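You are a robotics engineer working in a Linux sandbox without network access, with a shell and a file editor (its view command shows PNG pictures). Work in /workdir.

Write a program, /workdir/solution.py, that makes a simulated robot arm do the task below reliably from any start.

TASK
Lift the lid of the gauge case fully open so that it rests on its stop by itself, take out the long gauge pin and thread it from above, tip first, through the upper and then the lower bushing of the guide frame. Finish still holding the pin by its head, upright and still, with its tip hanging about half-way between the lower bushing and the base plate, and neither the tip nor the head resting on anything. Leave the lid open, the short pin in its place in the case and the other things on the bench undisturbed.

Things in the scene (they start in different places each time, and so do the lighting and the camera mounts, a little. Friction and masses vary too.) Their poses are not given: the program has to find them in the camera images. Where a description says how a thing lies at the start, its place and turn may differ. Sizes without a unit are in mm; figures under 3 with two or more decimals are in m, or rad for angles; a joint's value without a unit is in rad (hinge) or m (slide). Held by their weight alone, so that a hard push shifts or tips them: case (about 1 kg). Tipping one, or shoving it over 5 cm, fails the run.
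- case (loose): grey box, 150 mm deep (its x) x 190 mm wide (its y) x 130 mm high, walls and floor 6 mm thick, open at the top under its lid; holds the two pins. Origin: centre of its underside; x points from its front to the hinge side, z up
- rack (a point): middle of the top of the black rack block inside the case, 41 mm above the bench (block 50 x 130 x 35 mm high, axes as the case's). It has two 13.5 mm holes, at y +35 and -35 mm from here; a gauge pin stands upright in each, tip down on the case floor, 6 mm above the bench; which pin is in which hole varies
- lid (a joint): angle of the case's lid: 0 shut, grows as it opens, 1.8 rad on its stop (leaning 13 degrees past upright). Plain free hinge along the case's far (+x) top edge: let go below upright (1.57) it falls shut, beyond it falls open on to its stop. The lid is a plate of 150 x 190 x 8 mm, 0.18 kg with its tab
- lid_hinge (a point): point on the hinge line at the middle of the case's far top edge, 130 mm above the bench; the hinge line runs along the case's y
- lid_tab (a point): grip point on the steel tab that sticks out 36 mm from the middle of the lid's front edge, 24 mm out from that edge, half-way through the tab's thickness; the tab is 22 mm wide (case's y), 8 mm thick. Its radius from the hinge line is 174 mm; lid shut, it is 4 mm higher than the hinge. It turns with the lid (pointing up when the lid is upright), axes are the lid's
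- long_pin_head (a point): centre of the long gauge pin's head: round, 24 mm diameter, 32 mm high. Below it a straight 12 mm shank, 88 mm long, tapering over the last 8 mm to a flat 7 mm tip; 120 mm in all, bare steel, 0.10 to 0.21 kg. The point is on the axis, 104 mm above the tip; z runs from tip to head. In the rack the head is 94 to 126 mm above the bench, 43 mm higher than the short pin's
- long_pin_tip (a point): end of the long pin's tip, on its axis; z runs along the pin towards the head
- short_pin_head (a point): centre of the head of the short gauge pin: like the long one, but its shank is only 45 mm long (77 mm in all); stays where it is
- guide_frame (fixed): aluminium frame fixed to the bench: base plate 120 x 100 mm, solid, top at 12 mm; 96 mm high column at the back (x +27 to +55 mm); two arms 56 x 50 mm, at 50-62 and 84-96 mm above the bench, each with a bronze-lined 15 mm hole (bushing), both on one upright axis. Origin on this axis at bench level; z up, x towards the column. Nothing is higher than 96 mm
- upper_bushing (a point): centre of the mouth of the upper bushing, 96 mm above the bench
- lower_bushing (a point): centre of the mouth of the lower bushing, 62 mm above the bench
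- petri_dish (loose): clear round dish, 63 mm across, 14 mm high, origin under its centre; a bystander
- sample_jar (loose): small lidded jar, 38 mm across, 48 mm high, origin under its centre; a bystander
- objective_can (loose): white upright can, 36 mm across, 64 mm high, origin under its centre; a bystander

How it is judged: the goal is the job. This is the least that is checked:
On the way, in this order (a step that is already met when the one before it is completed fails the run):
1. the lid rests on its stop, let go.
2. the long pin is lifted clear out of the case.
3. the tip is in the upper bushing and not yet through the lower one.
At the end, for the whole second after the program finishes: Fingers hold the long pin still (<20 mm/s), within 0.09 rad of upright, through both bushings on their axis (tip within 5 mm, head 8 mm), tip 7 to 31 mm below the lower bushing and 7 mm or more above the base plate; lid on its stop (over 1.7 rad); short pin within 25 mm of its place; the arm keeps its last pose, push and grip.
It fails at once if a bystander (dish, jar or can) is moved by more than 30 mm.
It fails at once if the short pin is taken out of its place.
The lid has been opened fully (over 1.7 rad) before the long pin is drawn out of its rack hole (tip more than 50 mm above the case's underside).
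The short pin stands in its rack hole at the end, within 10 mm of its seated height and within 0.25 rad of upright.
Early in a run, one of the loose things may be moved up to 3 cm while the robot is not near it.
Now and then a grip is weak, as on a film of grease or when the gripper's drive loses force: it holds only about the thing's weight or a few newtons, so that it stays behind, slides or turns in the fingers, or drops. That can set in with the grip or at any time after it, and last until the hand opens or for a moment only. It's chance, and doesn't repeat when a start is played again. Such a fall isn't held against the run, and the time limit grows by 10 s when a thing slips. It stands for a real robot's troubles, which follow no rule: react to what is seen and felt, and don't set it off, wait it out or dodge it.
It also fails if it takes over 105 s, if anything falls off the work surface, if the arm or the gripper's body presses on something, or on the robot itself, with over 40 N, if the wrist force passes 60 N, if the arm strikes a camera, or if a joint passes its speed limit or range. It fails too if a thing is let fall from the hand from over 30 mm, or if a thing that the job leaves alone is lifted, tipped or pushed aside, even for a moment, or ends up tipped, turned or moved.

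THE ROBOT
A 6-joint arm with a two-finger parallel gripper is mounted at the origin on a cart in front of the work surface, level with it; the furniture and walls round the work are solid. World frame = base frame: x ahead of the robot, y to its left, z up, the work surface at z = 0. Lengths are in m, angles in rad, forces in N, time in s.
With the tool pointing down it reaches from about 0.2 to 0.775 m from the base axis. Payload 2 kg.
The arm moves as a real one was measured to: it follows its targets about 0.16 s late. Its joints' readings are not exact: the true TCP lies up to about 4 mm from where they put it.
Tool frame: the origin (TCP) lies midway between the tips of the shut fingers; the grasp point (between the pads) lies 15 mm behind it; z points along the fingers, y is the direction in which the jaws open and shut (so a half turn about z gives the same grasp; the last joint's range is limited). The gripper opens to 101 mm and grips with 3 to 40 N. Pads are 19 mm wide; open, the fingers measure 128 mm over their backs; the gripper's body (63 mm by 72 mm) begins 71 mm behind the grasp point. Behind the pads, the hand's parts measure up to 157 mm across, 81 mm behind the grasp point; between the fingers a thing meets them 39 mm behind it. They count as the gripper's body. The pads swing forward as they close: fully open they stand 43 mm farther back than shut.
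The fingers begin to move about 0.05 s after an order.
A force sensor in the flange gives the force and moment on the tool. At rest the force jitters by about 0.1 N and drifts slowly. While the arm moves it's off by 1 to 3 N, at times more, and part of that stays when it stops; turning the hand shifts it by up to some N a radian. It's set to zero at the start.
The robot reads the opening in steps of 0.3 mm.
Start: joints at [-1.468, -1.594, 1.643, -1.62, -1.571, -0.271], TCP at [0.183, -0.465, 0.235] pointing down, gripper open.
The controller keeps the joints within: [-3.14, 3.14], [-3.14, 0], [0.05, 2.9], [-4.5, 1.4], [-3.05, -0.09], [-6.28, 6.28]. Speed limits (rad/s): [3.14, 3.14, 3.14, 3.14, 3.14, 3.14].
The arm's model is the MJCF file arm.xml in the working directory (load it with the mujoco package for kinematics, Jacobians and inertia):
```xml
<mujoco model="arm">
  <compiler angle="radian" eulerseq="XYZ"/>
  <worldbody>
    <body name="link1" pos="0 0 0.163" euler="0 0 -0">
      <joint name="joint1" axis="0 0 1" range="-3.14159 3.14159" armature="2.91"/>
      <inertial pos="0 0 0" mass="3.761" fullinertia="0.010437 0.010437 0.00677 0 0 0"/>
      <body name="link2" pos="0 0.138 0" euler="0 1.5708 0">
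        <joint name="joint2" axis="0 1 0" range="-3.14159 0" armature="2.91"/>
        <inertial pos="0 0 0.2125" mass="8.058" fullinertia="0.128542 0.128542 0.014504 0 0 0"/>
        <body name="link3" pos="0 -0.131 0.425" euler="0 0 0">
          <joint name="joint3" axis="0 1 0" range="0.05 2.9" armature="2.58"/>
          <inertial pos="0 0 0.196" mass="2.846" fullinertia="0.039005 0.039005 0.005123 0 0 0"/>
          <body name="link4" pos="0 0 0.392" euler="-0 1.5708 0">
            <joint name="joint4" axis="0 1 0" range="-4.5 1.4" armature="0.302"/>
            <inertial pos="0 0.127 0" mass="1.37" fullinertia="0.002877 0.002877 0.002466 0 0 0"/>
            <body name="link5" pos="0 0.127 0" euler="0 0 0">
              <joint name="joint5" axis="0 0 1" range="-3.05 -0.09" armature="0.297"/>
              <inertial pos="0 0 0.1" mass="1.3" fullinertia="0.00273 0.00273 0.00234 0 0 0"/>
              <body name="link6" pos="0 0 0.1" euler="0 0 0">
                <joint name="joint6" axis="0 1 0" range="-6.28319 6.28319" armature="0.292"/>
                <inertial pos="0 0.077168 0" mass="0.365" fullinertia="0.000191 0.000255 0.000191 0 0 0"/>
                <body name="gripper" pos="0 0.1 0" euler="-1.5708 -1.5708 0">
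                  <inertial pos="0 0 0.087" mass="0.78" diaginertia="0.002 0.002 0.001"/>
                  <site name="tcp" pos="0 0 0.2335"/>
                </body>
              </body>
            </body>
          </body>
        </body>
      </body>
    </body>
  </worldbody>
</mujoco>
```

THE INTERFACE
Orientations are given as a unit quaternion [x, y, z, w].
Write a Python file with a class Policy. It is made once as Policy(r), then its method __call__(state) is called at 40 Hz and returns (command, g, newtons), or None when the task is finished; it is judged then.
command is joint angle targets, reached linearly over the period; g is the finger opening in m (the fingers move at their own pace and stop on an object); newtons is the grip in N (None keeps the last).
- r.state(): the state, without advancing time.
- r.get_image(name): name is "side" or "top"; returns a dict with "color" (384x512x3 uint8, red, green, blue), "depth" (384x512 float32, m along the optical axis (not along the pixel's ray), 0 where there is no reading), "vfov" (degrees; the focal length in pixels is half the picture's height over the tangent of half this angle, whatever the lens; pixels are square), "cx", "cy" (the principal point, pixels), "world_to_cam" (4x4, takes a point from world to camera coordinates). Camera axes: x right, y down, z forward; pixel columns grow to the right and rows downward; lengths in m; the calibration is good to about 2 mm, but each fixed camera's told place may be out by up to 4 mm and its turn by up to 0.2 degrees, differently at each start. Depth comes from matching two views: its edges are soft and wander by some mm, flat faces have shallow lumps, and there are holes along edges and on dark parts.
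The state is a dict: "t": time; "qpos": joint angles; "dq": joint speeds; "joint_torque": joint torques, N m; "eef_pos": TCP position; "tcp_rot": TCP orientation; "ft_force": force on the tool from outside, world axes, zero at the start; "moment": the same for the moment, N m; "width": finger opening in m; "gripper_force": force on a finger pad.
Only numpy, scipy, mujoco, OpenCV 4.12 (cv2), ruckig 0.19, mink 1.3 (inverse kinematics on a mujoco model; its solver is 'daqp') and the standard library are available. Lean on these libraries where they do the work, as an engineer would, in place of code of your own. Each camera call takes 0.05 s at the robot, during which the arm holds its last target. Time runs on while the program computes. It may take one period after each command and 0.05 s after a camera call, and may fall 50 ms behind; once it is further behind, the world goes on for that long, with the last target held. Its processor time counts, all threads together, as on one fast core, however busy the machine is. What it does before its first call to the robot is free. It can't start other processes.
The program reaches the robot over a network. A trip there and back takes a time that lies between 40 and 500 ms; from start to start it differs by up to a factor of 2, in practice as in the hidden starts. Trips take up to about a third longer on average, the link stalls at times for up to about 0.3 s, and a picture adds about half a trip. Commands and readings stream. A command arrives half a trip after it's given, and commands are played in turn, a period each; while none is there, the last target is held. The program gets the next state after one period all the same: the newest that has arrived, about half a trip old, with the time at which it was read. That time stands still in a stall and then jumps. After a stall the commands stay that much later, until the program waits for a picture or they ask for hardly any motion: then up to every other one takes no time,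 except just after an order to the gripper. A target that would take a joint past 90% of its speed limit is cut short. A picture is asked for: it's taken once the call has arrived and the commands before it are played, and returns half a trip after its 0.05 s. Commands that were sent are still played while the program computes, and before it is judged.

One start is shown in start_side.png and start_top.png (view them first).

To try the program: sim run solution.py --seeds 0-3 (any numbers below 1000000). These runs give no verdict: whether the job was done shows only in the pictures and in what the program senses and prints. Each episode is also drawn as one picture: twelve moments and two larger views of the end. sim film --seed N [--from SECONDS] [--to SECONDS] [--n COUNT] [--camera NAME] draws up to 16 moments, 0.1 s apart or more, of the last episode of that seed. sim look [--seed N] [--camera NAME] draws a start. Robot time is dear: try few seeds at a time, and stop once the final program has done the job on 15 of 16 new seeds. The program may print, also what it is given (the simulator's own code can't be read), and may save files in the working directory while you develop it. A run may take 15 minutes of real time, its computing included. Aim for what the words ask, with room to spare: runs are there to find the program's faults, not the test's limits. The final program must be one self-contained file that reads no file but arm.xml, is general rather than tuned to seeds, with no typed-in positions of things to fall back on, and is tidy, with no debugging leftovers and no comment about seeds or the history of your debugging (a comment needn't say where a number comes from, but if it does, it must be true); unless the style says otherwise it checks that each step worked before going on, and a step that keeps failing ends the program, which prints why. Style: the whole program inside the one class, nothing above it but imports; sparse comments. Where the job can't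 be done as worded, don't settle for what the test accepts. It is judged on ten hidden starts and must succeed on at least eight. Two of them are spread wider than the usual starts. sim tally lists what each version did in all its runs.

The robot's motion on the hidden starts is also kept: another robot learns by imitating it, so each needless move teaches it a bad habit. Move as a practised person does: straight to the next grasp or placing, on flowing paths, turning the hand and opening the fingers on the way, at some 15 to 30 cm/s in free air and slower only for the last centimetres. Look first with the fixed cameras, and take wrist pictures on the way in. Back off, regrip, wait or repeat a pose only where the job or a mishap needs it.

View /workdir/start_side.png

View /workdir/start_top.png

```bash
cd /workdir; ls -la; cat arm.xml; sim --help; sim run --help; sim look --help; sim film --help; nproc; python -V
```

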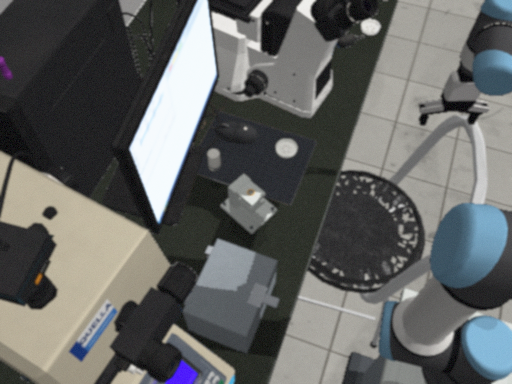

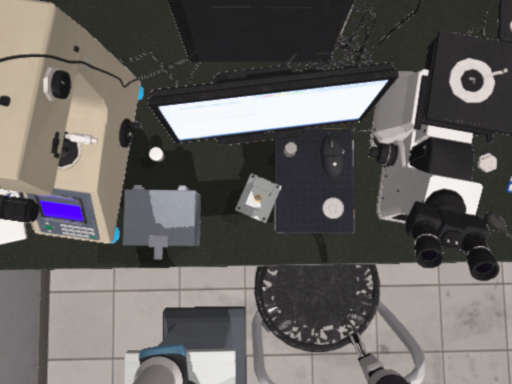

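```text
total 604
drwxr-xr-x  3 agent agent   4096 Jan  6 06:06 .
drwxr-xr-x 23 root  root    4096 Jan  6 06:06 ..
-rw-r--r--  1 agent agent   1909 Jan  1  1970 arm.xml
drwxr-xr-x  2 agent agent   4096 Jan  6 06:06 pics
-rw-r--r--  1 agent agent 338691 Jan  1  1970 start_side.png
-rw-r--r--  1 agent agent 259113 Jan  1  1970 start_top.png
<mujoco model="arm">
  <compiler angle="radian" eulerseq="XYZ"/>
  <worldbody>
    <body name="link1" pos="0 0 0.163" euler="0 0 -0">
      <joint name="joint1" axis="0 0 1" range="-3.14159 3.14159" armature="2.91"/>
      <inertial pos="0 0 0" mass="3.761" fullinertia="0.010437 0.010437 0.00677 0 0 0"/>
      <body name="link2" pos="0 0.138 0" euler="0 1.5708 0">
        <joint name="joint2" axis="0 1 0" range="-3.14159 0" armature="2.91"/>
        <inertial pos="0 0 0.2125" mass="8.058" fullinertia="0.128542 0.128542 0.014504 0 0 0"/>
        <body name="link3" pos="0 -0.131 0.425" euler="0 0 0">
          <joint name="joint3" axis="0 1 0" range="0.05 2.9" armature="2.58"/>
          <inertial pos="0 0 0.196" mass="2.846" fullinertia="0.039005 0.039005 0.005123 0 0 0"/>
          <body name="link4" pos="0 0 0.392" euler="-0 1.5708 0">
            <joint name="joint4" axis="0 1 0" range="-4.5 1.4" armature="0.302"/>
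            <inertial pos="0 0.127 0" mass="1.37" fullinertia="0.002877 0.002877 0.002466 0 0 0"/>
            <body name="link5" pos="0 0.127 0" euler="0 0 0">
              <joint name="joint5" axis="0 0 1" range="-3.05 -0.09" armature="0.297"/>
              <inertial pos="0 0 0.1" mass="1.3" fullinertia="0.00273 0.00273 0.00234 0 0 0"/>
              <body name="link6" pos="0 0 0.1" euler="0 0 0">
                <joint name="joint6" axis="0 1 0" range="-6.28319 6.28319" armature="0.292"/>
                <inertial pos="0 0.077168 0" mass="0.365" fullinertia="0.000191 0.000255 0.000191 0 0 0"/>
                <body name="gripper" pos="0 0.1 0" euler="-1.5708 -1.5708 0">
                  <inertial pos="0 0 0.087" mass="0.78" diaginertia="0.002 0.002 0.001"/>
                  <site name="tcp" pos="0 0 0.2335"/>
                </body>
              </body>
            </body>
          </body>
        </body>
      </body>
    </body>
  </worldbody>
</mujoco>usage: sim [-h] {run,look,film,tally} ...

positional arguments:
  {run,look,film,tally}

options:
  -h, --help            show this help message and exit
usage: sim run [-h] [--seeds SEEDS] [--film] program

positional arguments:
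  program

options:
  -h, --help     show this help message and exit
  --seeds SEEDS
  --film
usage: sim look [-h] [--seed SEED] [--camera CAMERA]

options:
  -h, --help       show this help message and exit
  --seed SEED
  --camera CAMERA
usage: sim film [-h] [--seed SEED] [--from START] [--to STOP] [--n N]
                [--camera CAMERA]

options:
  -h, --help       show this help message and exit
  --seed SEED
  --from START
  --to STOP
  --n N
  --camera CAMERA
4
Python 3.13.15
```

```bash
cd /workdir; mkdir -p data; cat > grab.py <<'E'
import numpy as np, pickle, time, os
class Policy:
    def __init__(s, r):
        s.r=r; s.n=0
    def __call__(s, st):
        out={'st':st}
        for k in range(2):
            for c in ('top','side'):
                out[c+str(k)]=s.r.get_image(c); print(c, s.r.state()['t'])
        i=len(os.listdir('data'))
        pickle.dump(out,open(f'data/g{i}.pkl','wb'))
        print(i, st if i==0 else '')
        return None
E
sim run grab.py --seeds 0-5; ls data pics; for i in 6 7 8 9; do sim look --seed $i; done
```

```text
seed 0: ran (2.85 s)
  peaks (forces smoothed over 0.04 s; joint_speed as a share of its limit): {'wrist_N': 0.03, 'joint_speed': 0.0}
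  printed:
    top 0.2667
    side 0.6417
    top 1.0333
    side 1.4167
    1 
seed 1: ran (2.42 s)
  peaks (forces smoothed over 0.04 s; joint_speed as a share of its limit): {'wrist_N': 0.03, 'joint_speed': 0.0}
  printed:
    top 0.1917
    side 0.45
    top 0.75
    side 1.0333
    0 {'t': 0.0, 'qpos': array([-1.468296, -1.593888,  1.6434  , -1.620312, -1.5708  , -0.271296]), 'dq': array([-0.00060248,  0.00058792, -0.00198483, -0.00023066,  0.00360462,
            0.00242977]), 'joint_torque': array([ 6.85967189e-03, -2.16105641e+01, -2.25058657e+01, -2.40065947e+00,
            1.48688962e-02,  6.18830829e-03]), 'eef_pos': array([ 0.18258426, -0.4654686 ,  0.23498929]), 'tcp_rot': array([ 8.26181650e-01, -5.63403835e-01, -2.18950425e-07,  2.58810328e-06]), 'ft_force': array([0., 0., 0.]), 'moment': array([0.01051169, 0.00700739, 0.00396092]), 'gripper_force': 0.0, 'width': 0.10092599999999999}
seed 2: ran (2.88 s)
  peaks (forces smoothed over 0.04 s; joint_speed as a share of its limit): {'wrist_N': 0.03, 'joint_speed': 0.0}
  printed:
    top 0.275
    side 0.675
    top 1.0583
    side 1.475
    3 
seed 3: ran (2.76 s)
  peaks (forces smoothed over 0.04 s; joint_speed as a share of its limit): {'wrist_N': 0.03, 'joint_speed': 0.0}
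  printed:
    top 0.2667
    side 0.6167
    top 0.975
    side 1.3583
    2 
seed 4: ran (2.57 s)
  peaks (forces smoothed over 0.04 s; joint_speed as a share of its limit): {'wrist_N': 0.03, 'joint_speed': 0.0}
  printed:
    top 0.225
    side 0.5417
    top 0.8917
    side 1.1833
    4 
seed 5: ran (3.16 s)
  peaks (forces smoothed over 0.04 s; joint_speed as a share of its limit): {'wrist_N': 0.03, 'joint_speed': 0.0}
  printed:
    top 0.4583
    side 0.8833
    top 1.3083
    side 1.7167
    5 
6 run
data:
g0.pkl
g1.pkl
g2.pkl
g3.pkl
g4.pkl
g5.pkl

pics:
picture: /workdir/pics/look_1.png
picture: /workdir/pics/look_2.png
picture: /workdir/pics/look_3.png
picture: /workdir/pics/look_4.png
```

```bash
cd /workdir; cat > v.py <<'E'
import pickle, numpy as np, cv2
np.set_printoptions(precision=4,suppress=True)
rows=[]
for i in range(6):
    d=pickle.load(open(f'data/g{i}.pkl','rb'))
    if i<2:
      for c in('top0','side0'): print({k:v for k,v in d[c].items() if k not in('color','depth')}, np.linalg.inv(d[c]['world_to_cam'])[:3,3])
    rows.append(np.hstack([d['top0']['color'],d['side0']['color']]))
cv2.imwrite('a.png',np.hstack([np.vstack(rows[:3]),np.vstack(rows[3:])])[...,::-1])
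E
python v.py; python -c "import matplotlib; print(1)"
```

View /workdir/a.png

View /workdir/pics/look_1.png

```text
{'vfov': 44.234501968373756, 'cx': 260.0948682320482, 'cy': 189.78108370063978, 'world_to_cam': array([[-0.0194, -0.9998,  0.0066, -0.2168],
       [-0.9977,  0.0189, -0.0647,  0.583 ],
       [ 0.0645, -0.0079, -0.9979,  1.3735],
       [ 0.    ,  0.    ,  0.    ,  1.    ]])} [ 0.4888 -0.217   1.4098]
{'vfov': 40.47865658584798, 'cx': 248.89468244324243, 'cy': 192.37283662409064, 'world_to_cam': array([[-0.934 , -0.3572, -0.0042,  0.4578],
       [-0.3017,  0.7952, -0.526 ,  0.4197],
       [ 0.1912, -0.49  , -0.8505,  1.2031],
       [ 0.    ,  0.    ,  0.    ,  1.    ]])} [0.3242 0.4193 1.246 ]
{'vfov': 44.234501968373756, 'cx': 260.0948682320482, 'cy': 189.78108370063978, 'world_to_cam': array([[ 0.0041, -1.    ,  0.0019, -0.2102],
       [-0.996 , -0.0042, -0.0892,  0.6098],
       [ 0.0893, -0.0015, -0.996 ,  1.3633],
       [ 0.    ,  0.    ,  0.    ,  1.    ]])} [ 0.4866 -0.2055  1.4127]
{'vfov': 40.47865658584798, 'cx': 248.89468244324243, 'cy': 192.37283662409064, 'world_to_cam': array([[-0.9245, -0.3812, -0.0078,  0.4509],
       [-0.3182,  0.7826, -0.535 ,  0.4278],
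       [ 0.2101, -0.4921, -0.8448,  1.1726],
       [ 0.    ,  0.    ,  0.    ,  1.    ]])} [0.3067 0.4141 1.223 ]
Traceback (most recent call last):
  File "<string>", line 1, in <module>
    import matplotlib; print(1)
    ^^^^^^^^^^^^^^^^^
ModuleNotFoundError: No module named 'matplotlib'
```

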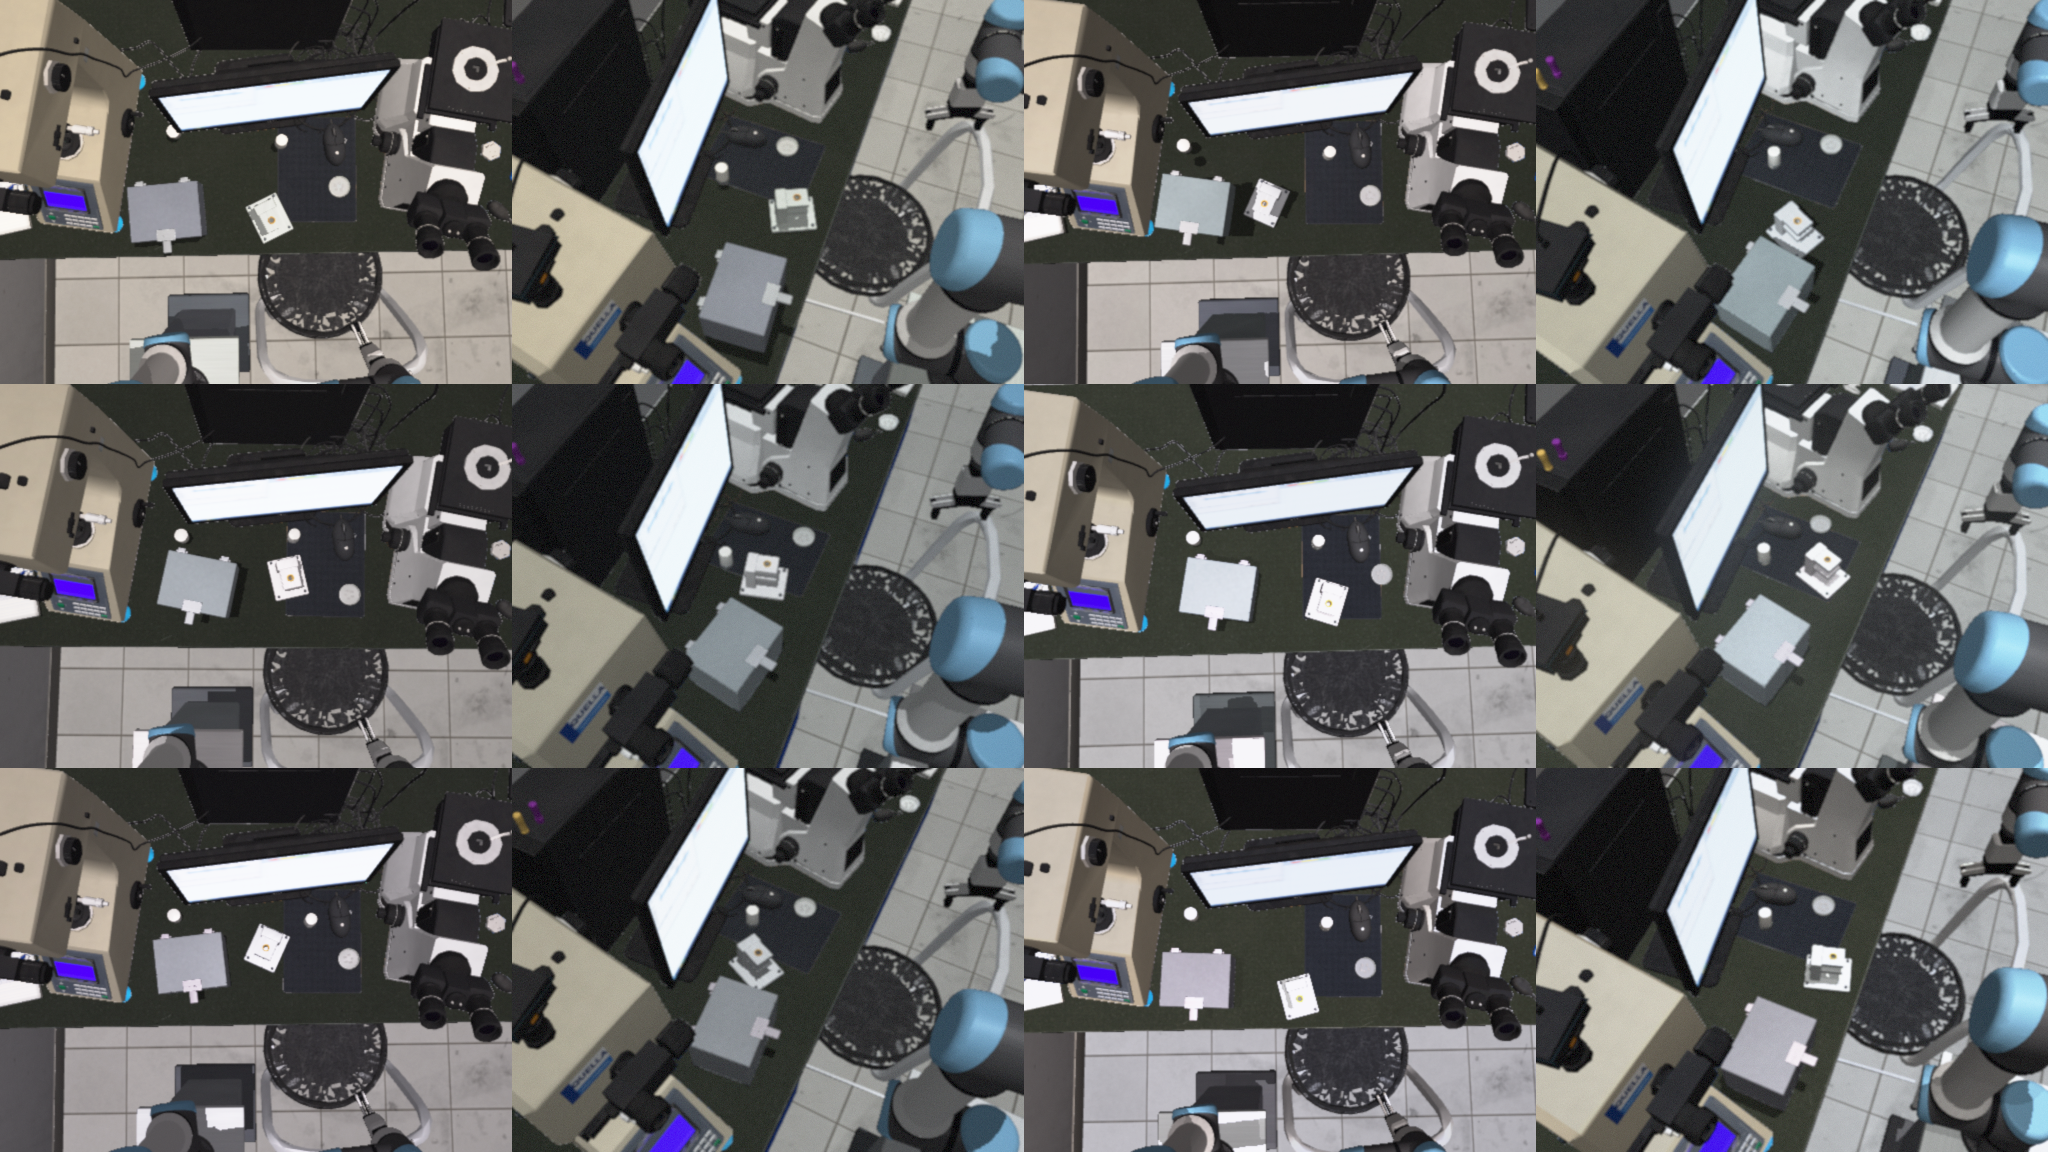

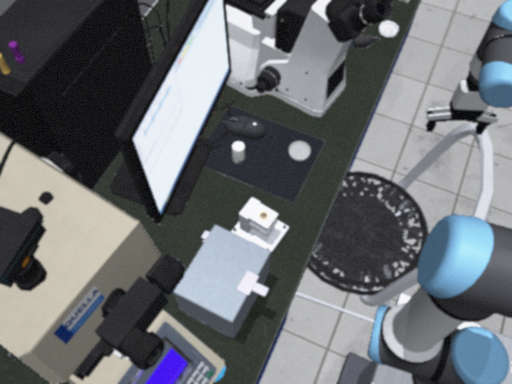

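```bash
cd /workdir; cat > u.py <<'E'
import pickle, numpy as np, cv2
np.set_printoptions(precision=4,suppress=True,linewidth=200)
def load(i): return pickle.load(open(f'data/g{i}.pkl','rb'))
def cloud(im):
    d=im['depth']; f=192/np.tan(np.radians(im['vfov'])/2)
    v,u=np.mgrid[:384,:512]
    p=np.stack([(u-im['cx'])/f*d,(v-im['cy'])/f*d,d],-1)
    T=np.linalg.inv(im['world_to_cam'])
    return p@T[:3,:3].T+T[:3,3], d>0
def proj(im,P):
    T=im['world_to_cam'];f=192/np.tan(np.radians(im['vfov'])/2)
    p=np.asarray(P)@T[:3,:3].T+T[:3,3]
    return np.stack([p[...,0]/p[...,2]*f+im['cx'],p[...,1]/p[...,2]*f+im['cy']],-1)
def cm(z,a,b): return cv2.applyColorMap((np.clip((z-a)/(b-a),0,1)*255).astype('u1'),cv2.COLORMAP_TURBO)
E
cat > v.py <<'E'
from u import *
d=load(0)
res=.002
H=np.full((550,750),-1.)
for c in('top0','side0','top1','side1'):
    P,m=cloud(d[c]);P=P[m]
    i=((1.1-P[:,0])/res).astype(int);j=((0.6-P[:,1])/res).astype(int)
    k=(i>=0)&(i<550)&(j>=0)&(j<750)
    np.maximum.at(H,(i[k],j[k]),P[k,2])
H=cv2.dilate(H,np.ones((2,2)))
im=cm(H,-.05,.6); im[H==-1]=0
im=cv2.resize(im,None,fx=2,fy=2,interpolation=0)
for x in np.arange(0,1.1,.1):
    i=int((1.1-x)/res*2);cv2.line(im,(0,i),(1500,i),(255,255,255));cv2.putText(im,f'{x:.1f}',(0,i-2),0,.5,(255,255,255))
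for y in np.arange(-.8,.6,.1):
    j=int((.6-y)/res*2);cv2.line(im,(j,0),(j,1100),(255,255,255));cv2.putText(im,f'{y:.1f}',(j,12),0,.5,(255,255,255))
im[:,-20:]=cm(np.linspace(.6,-.05,1100)[:,None].repeat(20,1),-.05,.6)
cv2.imwrite('a.png',im)
rows=[]
for c,(u0,v0) in (('top0',(115,160)),('side0',(160,180))):
    P,m=cloud(d[c]);z=cm(P[...,2],-.01,.16);z[~m]=0
    s=np.s_[v0:v0+(110 if c=='top0' else 180),u0:u0+190]
    rows.append(cv2.resize(np.hstack([d[c]['color'][s][...,::-1],z[s]]),None,fx=5,fy=5,interpolation=0))
cv2.imwrite('b.png',np.vstack(rows))
E
python v.py
```

View /workdir/a.png

View /workdir/b.png

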